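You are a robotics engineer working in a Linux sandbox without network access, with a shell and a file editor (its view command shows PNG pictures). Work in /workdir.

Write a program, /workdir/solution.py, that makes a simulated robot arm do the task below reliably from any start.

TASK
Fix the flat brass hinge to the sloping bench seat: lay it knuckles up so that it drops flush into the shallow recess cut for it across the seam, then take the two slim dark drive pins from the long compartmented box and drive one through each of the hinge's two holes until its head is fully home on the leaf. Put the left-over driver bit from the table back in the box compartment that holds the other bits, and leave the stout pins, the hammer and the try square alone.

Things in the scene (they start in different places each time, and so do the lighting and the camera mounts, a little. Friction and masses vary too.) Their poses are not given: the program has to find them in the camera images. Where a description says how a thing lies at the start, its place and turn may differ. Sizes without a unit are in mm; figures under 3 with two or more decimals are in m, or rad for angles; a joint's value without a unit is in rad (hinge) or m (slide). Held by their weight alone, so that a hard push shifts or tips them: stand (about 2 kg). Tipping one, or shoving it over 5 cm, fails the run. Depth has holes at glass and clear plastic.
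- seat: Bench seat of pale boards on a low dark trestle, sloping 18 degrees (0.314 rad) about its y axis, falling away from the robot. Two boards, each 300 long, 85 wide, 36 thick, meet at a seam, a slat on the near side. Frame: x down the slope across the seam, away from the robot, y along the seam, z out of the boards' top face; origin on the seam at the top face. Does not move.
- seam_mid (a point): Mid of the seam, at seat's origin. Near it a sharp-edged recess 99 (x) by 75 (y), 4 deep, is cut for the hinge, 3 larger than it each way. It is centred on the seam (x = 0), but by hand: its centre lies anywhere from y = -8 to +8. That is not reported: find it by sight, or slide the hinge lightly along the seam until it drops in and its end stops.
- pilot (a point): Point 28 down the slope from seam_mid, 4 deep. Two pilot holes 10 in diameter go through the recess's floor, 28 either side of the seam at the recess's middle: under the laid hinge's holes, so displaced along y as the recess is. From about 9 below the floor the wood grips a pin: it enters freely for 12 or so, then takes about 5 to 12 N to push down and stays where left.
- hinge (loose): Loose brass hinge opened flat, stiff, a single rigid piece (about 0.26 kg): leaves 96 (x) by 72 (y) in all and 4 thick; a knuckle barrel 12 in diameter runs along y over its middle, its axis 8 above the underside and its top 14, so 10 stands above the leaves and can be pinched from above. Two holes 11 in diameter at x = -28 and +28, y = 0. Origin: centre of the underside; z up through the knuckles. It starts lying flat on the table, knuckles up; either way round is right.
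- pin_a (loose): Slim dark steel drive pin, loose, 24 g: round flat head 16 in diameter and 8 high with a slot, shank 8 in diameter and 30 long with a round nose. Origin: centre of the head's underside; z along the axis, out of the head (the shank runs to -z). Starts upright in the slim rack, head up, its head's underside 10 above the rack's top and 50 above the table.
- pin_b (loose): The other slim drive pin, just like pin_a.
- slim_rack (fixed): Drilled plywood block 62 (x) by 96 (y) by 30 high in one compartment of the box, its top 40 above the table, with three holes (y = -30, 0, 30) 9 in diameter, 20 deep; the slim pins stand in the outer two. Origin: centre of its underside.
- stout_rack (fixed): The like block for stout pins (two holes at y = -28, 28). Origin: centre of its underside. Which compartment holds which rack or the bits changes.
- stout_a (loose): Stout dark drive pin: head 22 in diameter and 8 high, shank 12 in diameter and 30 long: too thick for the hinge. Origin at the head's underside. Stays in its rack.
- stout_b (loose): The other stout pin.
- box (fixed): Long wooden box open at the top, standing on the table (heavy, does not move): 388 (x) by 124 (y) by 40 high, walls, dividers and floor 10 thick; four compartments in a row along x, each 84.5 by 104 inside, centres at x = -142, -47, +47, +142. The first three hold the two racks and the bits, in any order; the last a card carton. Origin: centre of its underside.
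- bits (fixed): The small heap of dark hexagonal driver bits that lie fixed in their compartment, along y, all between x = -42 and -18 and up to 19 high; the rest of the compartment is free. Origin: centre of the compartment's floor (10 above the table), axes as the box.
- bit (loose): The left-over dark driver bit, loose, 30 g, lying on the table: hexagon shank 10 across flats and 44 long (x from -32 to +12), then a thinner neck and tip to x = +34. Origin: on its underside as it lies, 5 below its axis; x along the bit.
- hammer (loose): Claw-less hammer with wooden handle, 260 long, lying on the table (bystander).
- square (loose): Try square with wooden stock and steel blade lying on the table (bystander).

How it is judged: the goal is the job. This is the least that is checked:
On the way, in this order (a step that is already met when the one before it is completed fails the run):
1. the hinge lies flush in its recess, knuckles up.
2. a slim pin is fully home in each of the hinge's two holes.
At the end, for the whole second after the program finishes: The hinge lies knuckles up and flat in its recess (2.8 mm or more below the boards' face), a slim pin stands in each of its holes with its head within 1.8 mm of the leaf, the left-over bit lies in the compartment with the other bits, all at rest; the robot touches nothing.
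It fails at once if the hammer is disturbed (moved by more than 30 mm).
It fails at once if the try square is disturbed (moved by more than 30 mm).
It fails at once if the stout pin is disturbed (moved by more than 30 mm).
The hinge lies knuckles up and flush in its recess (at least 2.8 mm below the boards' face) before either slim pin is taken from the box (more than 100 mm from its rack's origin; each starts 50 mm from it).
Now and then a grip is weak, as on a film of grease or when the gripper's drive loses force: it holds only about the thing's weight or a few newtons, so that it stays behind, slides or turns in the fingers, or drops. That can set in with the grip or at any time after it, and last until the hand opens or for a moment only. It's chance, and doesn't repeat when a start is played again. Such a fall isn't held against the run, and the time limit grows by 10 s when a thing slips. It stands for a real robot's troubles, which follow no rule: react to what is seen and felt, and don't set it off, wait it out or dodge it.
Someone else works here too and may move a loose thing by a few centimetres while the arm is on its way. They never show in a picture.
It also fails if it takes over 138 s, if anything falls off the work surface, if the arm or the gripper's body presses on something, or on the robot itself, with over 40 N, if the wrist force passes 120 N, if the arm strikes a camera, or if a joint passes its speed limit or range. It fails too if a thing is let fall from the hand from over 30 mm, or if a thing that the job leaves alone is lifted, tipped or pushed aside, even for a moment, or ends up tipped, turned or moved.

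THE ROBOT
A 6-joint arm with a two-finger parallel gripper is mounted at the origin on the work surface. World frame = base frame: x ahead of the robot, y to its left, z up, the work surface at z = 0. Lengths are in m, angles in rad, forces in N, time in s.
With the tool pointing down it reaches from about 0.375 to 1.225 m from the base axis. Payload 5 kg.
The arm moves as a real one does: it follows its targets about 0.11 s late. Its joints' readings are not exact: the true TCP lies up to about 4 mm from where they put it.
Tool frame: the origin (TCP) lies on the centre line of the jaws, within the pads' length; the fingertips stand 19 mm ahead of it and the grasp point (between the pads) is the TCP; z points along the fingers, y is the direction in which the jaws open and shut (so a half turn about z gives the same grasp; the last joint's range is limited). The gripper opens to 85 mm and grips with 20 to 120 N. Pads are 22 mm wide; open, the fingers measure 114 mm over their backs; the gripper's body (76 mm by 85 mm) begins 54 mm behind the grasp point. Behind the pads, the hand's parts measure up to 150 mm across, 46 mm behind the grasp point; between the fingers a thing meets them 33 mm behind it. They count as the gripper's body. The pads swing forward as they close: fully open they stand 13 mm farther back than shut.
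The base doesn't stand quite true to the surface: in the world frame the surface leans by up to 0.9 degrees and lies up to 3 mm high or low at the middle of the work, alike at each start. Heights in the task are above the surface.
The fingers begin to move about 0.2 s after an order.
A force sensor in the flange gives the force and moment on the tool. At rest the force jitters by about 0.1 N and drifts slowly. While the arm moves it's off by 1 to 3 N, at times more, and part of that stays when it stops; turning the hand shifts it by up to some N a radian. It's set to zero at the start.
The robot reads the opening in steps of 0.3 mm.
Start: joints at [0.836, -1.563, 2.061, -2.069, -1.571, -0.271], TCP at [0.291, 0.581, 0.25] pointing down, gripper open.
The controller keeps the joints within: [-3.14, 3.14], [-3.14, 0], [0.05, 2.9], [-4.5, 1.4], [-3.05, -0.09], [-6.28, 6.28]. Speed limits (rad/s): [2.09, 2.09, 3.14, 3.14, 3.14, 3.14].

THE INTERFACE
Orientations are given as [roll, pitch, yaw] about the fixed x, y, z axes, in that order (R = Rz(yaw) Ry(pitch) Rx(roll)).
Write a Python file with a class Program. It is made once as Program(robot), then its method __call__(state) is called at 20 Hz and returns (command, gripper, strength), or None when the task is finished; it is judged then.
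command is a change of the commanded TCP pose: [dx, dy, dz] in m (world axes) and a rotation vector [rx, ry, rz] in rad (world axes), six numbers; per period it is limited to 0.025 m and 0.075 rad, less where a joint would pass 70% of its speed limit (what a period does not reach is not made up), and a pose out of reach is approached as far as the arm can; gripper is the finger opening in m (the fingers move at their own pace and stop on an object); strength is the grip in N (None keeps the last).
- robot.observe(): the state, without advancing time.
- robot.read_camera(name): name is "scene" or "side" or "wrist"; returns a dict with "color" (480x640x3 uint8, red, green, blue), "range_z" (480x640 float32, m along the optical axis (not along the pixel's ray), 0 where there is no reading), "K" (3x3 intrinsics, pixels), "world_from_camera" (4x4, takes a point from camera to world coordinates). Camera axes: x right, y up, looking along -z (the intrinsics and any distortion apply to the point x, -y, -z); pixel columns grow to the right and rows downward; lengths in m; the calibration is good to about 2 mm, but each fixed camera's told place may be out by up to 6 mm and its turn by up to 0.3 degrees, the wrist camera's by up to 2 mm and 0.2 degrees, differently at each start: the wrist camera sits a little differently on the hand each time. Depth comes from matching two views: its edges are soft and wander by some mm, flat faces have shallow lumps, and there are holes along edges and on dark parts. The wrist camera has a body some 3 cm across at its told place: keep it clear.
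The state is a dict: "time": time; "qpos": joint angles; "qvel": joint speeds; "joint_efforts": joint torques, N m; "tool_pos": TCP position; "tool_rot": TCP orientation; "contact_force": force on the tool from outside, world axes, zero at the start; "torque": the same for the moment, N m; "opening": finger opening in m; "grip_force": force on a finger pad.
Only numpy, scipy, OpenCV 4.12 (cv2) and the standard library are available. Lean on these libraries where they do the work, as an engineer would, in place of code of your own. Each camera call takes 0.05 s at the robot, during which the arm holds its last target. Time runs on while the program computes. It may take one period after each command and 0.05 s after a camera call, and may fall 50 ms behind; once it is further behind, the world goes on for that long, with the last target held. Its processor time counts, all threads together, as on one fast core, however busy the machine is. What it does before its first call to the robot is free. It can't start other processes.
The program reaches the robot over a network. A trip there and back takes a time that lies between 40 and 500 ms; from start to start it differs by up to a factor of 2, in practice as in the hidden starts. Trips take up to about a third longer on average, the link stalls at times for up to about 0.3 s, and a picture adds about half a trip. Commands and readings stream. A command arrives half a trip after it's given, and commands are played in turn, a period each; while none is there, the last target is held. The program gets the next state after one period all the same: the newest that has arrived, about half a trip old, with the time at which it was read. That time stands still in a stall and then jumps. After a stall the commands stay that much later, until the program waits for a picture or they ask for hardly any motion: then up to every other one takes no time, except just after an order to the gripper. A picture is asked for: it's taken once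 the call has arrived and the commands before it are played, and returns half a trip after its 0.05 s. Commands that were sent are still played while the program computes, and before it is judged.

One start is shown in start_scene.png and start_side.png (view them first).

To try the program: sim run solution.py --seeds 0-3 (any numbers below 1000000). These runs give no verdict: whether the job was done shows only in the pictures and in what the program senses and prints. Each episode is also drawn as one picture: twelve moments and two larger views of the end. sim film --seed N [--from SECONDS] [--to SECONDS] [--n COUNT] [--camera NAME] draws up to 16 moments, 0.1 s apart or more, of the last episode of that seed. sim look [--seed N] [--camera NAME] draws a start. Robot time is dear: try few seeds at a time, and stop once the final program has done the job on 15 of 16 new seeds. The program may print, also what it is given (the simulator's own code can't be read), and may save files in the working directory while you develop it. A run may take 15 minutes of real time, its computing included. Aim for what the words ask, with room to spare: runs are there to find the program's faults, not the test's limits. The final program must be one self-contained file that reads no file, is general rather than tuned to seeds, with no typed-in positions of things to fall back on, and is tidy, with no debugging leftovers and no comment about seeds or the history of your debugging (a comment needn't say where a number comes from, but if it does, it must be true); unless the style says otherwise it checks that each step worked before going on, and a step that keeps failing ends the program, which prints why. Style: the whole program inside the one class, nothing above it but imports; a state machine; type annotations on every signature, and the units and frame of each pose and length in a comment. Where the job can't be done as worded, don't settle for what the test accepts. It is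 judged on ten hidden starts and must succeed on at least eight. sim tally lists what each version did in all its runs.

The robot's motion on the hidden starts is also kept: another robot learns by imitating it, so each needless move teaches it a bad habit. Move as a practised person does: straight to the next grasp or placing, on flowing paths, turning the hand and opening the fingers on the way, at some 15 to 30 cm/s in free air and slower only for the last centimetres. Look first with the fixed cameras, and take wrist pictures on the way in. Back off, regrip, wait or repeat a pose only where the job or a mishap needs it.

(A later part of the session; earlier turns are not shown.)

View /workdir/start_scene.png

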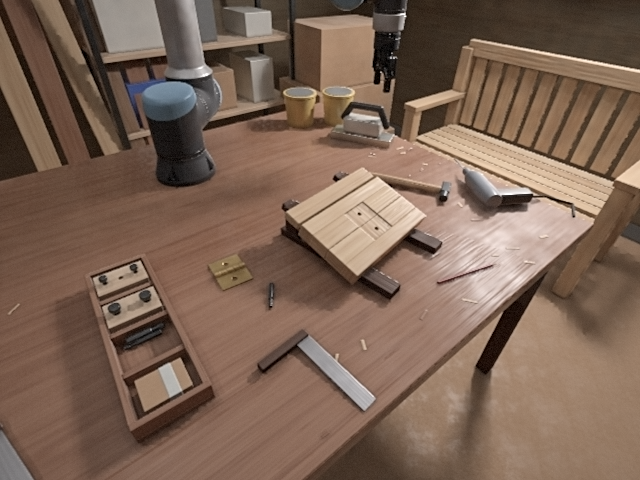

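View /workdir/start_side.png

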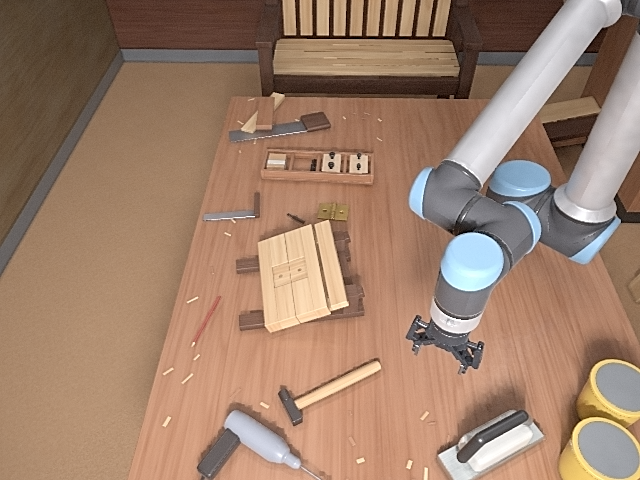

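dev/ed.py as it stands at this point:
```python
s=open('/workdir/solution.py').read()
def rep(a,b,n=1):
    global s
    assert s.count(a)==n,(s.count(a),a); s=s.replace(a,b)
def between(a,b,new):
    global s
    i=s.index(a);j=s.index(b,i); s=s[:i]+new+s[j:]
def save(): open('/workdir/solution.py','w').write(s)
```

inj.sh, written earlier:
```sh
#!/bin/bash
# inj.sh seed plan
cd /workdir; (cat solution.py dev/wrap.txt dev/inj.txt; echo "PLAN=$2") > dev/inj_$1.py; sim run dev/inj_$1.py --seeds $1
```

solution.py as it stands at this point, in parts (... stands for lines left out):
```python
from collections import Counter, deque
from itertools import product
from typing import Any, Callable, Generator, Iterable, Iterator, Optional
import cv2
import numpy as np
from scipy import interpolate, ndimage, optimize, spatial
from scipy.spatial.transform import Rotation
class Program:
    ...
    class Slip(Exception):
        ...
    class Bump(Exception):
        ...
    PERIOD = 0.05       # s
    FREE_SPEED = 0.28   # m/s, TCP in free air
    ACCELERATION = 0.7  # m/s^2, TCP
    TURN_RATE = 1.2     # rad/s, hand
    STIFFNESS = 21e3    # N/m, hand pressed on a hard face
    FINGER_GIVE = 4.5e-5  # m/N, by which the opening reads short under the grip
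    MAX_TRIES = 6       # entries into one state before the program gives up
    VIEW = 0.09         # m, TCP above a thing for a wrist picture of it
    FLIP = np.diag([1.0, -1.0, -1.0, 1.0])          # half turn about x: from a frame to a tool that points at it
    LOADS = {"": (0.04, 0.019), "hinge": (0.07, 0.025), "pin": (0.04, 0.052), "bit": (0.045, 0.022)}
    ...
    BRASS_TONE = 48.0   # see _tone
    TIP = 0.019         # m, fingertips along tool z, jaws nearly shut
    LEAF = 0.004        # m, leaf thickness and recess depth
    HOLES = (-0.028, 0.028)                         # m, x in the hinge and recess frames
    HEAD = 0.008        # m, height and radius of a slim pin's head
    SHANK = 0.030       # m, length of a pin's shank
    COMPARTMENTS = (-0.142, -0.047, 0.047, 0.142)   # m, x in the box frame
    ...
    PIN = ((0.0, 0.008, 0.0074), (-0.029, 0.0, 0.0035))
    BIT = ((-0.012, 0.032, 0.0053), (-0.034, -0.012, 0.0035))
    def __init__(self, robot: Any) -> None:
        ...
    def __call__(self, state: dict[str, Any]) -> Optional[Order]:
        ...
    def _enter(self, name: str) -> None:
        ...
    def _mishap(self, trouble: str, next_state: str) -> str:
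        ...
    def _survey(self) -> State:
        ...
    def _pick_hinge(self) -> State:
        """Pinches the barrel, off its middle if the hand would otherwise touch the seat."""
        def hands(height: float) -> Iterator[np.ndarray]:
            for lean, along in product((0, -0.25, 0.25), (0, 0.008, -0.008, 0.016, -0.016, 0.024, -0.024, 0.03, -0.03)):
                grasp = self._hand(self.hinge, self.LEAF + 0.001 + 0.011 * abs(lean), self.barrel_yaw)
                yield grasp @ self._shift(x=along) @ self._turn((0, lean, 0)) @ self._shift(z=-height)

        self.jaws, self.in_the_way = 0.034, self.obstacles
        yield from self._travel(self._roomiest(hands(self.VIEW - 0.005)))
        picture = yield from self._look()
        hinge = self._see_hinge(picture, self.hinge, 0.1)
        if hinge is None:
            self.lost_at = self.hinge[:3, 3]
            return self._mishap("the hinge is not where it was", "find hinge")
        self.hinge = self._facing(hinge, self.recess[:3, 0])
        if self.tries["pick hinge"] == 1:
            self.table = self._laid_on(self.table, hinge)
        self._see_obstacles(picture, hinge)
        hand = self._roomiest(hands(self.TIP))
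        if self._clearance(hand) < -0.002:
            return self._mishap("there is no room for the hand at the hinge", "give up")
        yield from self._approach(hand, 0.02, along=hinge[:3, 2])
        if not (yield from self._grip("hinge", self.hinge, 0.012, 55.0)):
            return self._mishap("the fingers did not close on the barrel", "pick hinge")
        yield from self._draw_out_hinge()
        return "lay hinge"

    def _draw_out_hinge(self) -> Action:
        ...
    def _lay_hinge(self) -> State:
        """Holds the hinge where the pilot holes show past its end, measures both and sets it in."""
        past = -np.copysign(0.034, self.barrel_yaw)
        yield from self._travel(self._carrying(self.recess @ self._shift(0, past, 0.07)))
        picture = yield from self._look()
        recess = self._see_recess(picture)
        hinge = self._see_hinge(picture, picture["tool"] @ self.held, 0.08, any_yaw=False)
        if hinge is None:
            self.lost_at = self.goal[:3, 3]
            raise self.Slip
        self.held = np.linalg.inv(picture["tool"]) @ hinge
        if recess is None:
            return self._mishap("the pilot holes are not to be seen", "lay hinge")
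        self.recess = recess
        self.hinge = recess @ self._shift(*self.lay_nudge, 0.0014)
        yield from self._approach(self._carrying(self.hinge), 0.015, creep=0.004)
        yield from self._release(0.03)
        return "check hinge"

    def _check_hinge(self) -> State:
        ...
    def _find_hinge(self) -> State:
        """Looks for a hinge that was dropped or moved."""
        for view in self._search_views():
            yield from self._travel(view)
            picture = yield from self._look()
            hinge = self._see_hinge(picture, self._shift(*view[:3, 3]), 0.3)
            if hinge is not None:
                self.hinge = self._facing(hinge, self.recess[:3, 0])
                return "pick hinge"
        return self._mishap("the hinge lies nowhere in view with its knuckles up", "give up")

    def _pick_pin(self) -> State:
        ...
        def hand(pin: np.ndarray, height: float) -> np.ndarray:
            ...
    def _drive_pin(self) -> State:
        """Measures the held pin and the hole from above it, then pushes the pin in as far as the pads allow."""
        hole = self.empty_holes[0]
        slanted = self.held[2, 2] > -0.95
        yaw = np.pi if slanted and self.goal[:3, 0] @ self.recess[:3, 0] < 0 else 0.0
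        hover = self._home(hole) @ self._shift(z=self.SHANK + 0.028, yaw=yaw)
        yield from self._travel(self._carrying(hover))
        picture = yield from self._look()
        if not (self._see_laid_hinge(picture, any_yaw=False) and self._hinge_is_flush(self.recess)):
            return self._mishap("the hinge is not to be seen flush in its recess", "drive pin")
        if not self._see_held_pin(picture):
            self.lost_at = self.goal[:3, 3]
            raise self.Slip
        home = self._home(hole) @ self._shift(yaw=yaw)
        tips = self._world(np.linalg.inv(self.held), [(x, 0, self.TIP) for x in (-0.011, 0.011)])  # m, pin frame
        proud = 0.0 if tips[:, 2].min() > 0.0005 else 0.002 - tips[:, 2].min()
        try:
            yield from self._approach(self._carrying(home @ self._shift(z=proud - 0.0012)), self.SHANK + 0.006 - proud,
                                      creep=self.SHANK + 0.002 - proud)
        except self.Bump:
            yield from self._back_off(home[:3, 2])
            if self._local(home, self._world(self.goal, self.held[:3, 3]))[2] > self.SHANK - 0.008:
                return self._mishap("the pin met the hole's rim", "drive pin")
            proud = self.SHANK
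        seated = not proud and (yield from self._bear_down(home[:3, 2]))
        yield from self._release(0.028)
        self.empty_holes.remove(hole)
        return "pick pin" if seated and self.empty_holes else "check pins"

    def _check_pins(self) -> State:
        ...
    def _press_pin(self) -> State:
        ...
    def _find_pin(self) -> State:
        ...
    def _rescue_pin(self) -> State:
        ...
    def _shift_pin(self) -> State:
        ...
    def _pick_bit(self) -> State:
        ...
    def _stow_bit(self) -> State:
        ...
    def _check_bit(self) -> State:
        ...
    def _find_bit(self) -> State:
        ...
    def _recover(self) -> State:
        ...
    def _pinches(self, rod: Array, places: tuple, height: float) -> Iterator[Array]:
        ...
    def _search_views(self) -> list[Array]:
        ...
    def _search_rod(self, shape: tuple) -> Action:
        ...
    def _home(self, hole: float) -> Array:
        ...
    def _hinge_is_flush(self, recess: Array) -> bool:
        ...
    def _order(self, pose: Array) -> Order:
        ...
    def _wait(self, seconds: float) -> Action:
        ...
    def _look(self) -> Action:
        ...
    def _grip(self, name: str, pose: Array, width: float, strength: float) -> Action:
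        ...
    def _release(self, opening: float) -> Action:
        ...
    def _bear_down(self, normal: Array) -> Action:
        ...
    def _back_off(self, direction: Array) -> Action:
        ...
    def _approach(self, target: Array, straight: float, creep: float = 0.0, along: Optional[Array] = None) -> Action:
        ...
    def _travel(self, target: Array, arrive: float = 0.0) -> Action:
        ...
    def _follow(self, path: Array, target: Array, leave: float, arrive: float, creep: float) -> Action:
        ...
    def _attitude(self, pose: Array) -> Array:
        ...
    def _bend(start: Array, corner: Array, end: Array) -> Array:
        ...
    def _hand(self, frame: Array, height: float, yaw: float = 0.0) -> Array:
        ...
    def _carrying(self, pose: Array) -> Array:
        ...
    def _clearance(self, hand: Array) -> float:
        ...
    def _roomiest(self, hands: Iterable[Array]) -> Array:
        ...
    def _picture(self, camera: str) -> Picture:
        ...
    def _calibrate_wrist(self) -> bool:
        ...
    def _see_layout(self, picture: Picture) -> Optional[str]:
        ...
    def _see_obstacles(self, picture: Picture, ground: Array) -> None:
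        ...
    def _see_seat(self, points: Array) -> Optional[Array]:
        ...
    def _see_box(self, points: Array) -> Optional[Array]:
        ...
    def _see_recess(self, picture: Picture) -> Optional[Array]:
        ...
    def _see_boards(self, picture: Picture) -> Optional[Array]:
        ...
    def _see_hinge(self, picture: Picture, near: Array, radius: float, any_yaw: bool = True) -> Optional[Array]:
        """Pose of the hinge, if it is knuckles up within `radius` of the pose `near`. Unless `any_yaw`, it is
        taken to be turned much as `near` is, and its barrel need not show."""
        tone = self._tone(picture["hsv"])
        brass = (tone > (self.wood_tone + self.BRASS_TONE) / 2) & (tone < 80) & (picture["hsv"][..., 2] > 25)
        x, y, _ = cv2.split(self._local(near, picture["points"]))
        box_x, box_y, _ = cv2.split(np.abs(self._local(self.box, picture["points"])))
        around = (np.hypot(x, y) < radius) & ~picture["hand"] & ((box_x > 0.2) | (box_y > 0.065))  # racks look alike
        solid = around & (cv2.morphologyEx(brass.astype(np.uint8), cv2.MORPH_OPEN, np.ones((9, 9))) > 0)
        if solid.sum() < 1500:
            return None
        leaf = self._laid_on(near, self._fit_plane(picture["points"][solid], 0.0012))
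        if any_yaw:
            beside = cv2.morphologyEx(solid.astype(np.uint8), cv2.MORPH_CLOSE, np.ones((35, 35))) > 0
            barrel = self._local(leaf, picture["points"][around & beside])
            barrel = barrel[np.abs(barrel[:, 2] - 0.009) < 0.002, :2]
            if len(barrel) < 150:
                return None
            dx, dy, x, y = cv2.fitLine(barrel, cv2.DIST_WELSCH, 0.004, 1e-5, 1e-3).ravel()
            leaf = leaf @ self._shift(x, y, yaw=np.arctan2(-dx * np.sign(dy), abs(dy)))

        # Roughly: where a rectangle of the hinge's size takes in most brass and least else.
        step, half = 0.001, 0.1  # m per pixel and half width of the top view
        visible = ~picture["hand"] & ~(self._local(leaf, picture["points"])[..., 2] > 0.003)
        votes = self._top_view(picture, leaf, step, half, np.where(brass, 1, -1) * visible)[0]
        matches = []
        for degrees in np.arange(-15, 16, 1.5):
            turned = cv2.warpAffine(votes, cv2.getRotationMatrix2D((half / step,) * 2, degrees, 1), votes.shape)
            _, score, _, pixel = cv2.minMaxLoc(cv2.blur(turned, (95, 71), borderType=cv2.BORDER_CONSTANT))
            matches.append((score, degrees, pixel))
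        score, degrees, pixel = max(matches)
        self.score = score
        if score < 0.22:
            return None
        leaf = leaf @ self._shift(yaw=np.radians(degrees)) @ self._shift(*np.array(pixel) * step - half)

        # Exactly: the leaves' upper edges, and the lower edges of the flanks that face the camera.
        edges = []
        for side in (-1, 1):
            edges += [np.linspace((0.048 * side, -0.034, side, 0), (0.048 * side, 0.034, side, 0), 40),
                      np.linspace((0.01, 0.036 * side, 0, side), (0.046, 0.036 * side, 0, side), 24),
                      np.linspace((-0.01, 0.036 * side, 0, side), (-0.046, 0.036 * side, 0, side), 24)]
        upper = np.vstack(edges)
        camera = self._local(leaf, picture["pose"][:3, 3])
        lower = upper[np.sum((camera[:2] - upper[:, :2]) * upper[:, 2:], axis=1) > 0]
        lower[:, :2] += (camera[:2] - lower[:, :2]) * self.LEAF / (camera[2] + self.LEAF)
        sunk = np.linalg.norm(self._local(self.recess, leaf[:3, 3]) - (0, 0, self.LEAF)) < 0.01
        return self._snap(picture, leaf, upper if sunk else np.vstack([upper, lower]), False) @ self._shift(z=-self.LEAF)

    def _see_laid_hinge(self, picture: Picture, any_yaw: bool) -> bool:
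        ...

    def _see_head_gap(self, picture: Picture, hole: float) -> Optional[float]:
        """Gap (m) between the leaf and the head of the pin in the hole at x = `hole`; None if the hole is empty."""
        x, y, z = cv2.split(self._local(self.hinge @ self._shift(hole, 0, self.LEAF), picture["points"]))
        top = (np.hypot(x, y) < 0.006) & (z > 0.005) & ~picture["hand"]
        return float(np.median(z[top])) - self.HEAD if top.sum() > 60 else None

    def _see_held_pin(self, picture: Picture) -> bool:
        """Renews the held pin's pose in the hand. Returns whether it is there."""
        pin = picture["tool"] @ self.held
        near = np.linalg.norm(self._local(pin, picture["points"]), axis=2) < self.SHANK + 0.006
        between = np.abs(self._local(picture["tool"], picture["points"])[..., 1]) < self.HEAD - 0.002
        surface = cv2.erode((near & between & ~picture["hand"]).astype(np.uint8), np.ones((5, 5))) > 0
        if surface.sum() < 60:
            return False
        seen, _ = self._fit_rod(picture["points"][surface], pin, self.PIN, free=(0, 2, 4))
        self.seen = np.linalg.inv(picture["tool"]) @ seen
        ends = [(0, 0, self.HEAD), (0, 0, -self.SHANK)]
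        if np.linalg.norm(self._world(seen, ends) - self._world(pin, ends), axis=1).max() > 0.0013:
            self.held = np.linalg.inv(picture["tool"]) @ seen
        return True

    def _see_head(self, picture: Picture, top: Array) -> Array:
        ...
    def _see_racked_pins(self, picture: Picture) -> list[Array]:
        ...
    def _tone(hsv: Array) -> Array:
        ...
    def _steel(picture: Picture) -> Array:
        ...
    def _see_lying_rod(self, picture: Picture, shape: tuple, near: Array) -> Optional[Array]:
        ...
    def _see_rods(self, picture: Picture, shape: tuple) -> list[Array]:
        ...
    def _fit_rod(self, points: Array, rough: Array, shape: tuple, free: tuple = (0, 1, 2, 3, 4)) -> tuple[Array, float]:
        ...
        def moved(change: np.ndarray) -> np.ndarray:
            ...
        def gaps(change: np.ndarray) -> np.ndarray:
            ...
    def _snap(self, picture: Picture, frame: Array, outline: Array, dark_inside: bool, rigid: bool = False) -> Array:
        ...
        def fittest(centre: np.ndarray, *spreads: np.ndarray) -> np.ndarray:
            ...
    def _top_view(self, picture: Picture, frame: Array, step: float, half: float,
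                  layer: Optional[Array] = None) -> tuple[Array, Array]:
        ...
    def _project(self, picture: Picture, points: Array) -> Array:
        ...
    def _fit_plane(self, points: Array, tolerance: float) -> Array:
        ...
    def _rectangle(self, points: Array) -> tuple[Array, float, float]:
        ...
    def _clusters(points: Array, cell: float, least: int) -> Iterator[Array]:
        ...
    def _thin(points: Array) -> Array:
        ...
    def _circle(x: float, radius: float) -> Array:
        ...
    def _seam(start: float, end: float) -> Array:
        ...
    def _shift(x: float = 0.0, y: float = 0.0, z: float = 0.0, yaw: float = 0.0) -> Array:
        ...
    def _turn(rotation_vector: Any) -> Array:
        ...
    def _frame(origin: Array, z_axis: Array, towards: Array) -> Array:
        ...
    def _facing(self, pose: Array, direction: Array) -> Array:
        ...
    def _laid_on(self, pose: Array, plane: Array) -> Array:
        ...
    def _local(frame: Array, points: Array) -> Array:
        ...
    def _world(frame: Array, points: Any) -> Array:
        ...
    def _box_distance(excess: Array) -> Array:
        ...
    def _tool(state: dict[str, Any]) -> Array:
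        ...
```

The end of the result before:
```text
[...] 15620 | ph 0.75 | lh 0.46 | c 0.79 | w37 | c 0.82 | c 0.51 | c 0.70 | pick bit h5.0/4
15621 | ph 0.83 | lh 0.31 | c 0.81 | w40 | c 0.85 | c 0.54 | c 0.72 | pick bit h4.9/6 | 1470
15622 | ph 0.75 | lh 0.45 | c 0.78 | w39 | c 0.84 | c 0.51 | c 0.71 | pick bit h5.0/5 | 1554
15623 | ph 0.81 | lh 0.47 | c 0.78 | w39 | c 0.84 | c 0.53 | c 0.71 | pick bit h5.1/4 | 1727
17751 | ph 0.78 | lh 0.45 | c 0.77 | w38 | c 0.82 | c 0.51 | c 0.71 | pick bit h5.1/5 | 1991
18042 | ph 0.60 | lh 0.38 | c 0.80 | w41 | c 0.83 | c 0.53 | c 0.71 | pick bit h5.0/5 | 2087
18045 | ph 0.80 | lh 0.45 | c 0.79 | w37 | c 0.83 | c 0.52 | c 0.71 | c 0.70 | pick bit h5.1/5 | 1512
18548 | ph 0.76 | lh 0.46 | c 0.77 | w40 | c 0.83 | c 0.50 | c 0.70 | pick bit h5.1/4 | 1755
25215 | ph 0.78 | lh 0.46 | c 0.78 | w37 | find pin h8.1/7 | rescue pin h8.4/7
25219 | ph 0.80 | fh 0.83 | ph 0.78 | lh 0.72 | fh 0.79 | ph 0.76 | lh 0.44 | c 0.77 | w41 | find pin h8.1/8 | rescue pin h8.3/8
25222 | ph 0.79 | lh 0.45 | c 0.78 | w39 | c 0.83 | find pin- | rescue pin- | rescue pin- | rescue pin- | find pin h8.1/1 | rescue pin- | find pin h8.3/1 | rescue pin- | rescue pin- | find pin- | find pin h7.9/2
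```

```bash
cd /workdir/dev; python3 - <<'E'
from ed import *
rep("        if score < 0.22:","        if any_yaw and score < 0.25:")
rep('''        if hinge is None:
            self.lost_at = self.goal[:3, 3]
            raise self.Slip
        self.held = np.linalg.inv(picture["tool"]) @ hinge
''','''        if hinge is not None:
            self.held = np.linalg.inv(picture["tool"]) @ hinge
''')
rep('''        if not self._see_held_pin(picture):
            self.lost_at = self.goal[:3, 3]
            raise self.Slip
''','''        self._see_held_pin(picture)
''')
rep('''Picture) -> bool:
        """Renews the held pin's pose in the hand. Returns whether it is there."""''','''Picture) -> None:
        """Renews the held pin's pose in the hand if it has slid or turned by more than the fit's own scatter."""''')
rep('''        if surface.sum() < 60:
            return False
''','''        if surface.sum() < 60:
            return
''')
rep('''            self.held = np.linalg.inv(picture["tool"]) @ seen
        return True
''','''            self.held = np.linalg.inv(picture["tool"]) @ seen
''')
save()
E
mv ../data/run_* ../data/old
(./inj.sh 21 "[('pin',1.3)]" & ./inj.sh 22 "[('pin',2.3)]" & ./inj.sh 23 "[('hinge',0.8),('bit',0.9)]" & ./inj.sh 24 "[('pin',0.8),('bit',1.3)]"; wait) 2>&1
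```

```text
seed 23: ran (19.77 s)
  peaks (forces smoothed over 0.04 s; joint_speed as a share of its limit): {'wrist_N': 6.09, 'joint_speed': 0.26}; upsets: ['hinge was moved 27 mm at 3.6 s']
  printed:
    INJECT ['hinge', 0.8] [ 0.564 -0.038  0.148]
    9.2 s, lay hinge: the hinge slipped from the fingers.
    18.2 s, find hinge: the hinge lies nowhere in view with its knuckles up.
    Giving up in 'find hinge': the hinge lies nowhere in view with its knuckles up.
    log 17948_29787
seed 23 drawn, picture: /workdir/pics/film_34_23.png
1 run
seed 22: stopped at 33.03 s: the arm or the gripper's body pressed on something with over 40 N (arm wrist1 on panel_c7) (33.03 s)
  peaks (forces smoothed over 0.04 s; joint_speed as a share of its limit): {'wrist_N': 6.71, 'joint_speed': 0.55}
  printed:
    INJECT ['pin', 2.3] [0.515 0.211 0.173]
    24.8 s, drive pin: the pin slipped from the fingers.
seed 22 drawn, picture: /workdir/pics/film_36_22.png
1 run
seed 21: ran (59.39 s, 0.33 s of it while the program computed)
  peaks (forces smoothed over 0.04 s; joint_speed as a share of its limit): {'wrist_N': 55.3, 'joint_speed': 0.7}
  printed:
    INJECT ['pin', 1.3] [ 0.592 -0.074  0.176]
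    22.0 s, drive pin: the pin slipped from the fingers.
    43.8 s, drive pin: the pin met the hole's rim.
    47.3 s, drive pin: the pin met the hole's rim.
    50.6 s, drive pin: the pin met the hole's rim.
    54.3 s, drive pin: the pin met the hole's rim.
    57.8 s, drive pin: the pin met the hole's rim.
    Giving up in 'drive pin': the pin met the hole's rim.
    log 17948_29792
seed 21 drawn, picture: /workdir/pics/film_35_21.png
1 run
seed 24: ran (71.14 s, 0.18 s of it while the program computed)
  peaks (forces smoothed over 0.04 s; joint_speed as a share of its limit): {'wrist_N': 18.46, 'joint_speed': 0.39}; upsets: ['hinge was moved 35 mm at 3.9 s']
  printed:
    INJECT ['pin', 0.8] [ 0.588 -0.191  0.163]
    20.9 s, drive pin: the pin slipped from the fingers.
    38.3 s, check pins: a pin stands 10.0 mm proud.
    INJECT ['bit', 1.3] [ 0.56  -0.242  0.1  ]
    67.4 s, stow bit: the bit slipped from the fingers.
    Job done after 69.5 s.
    log 17948_29788
seed 24 drawn, picture: /workdir/pics/film_33_24.png
1 run
```

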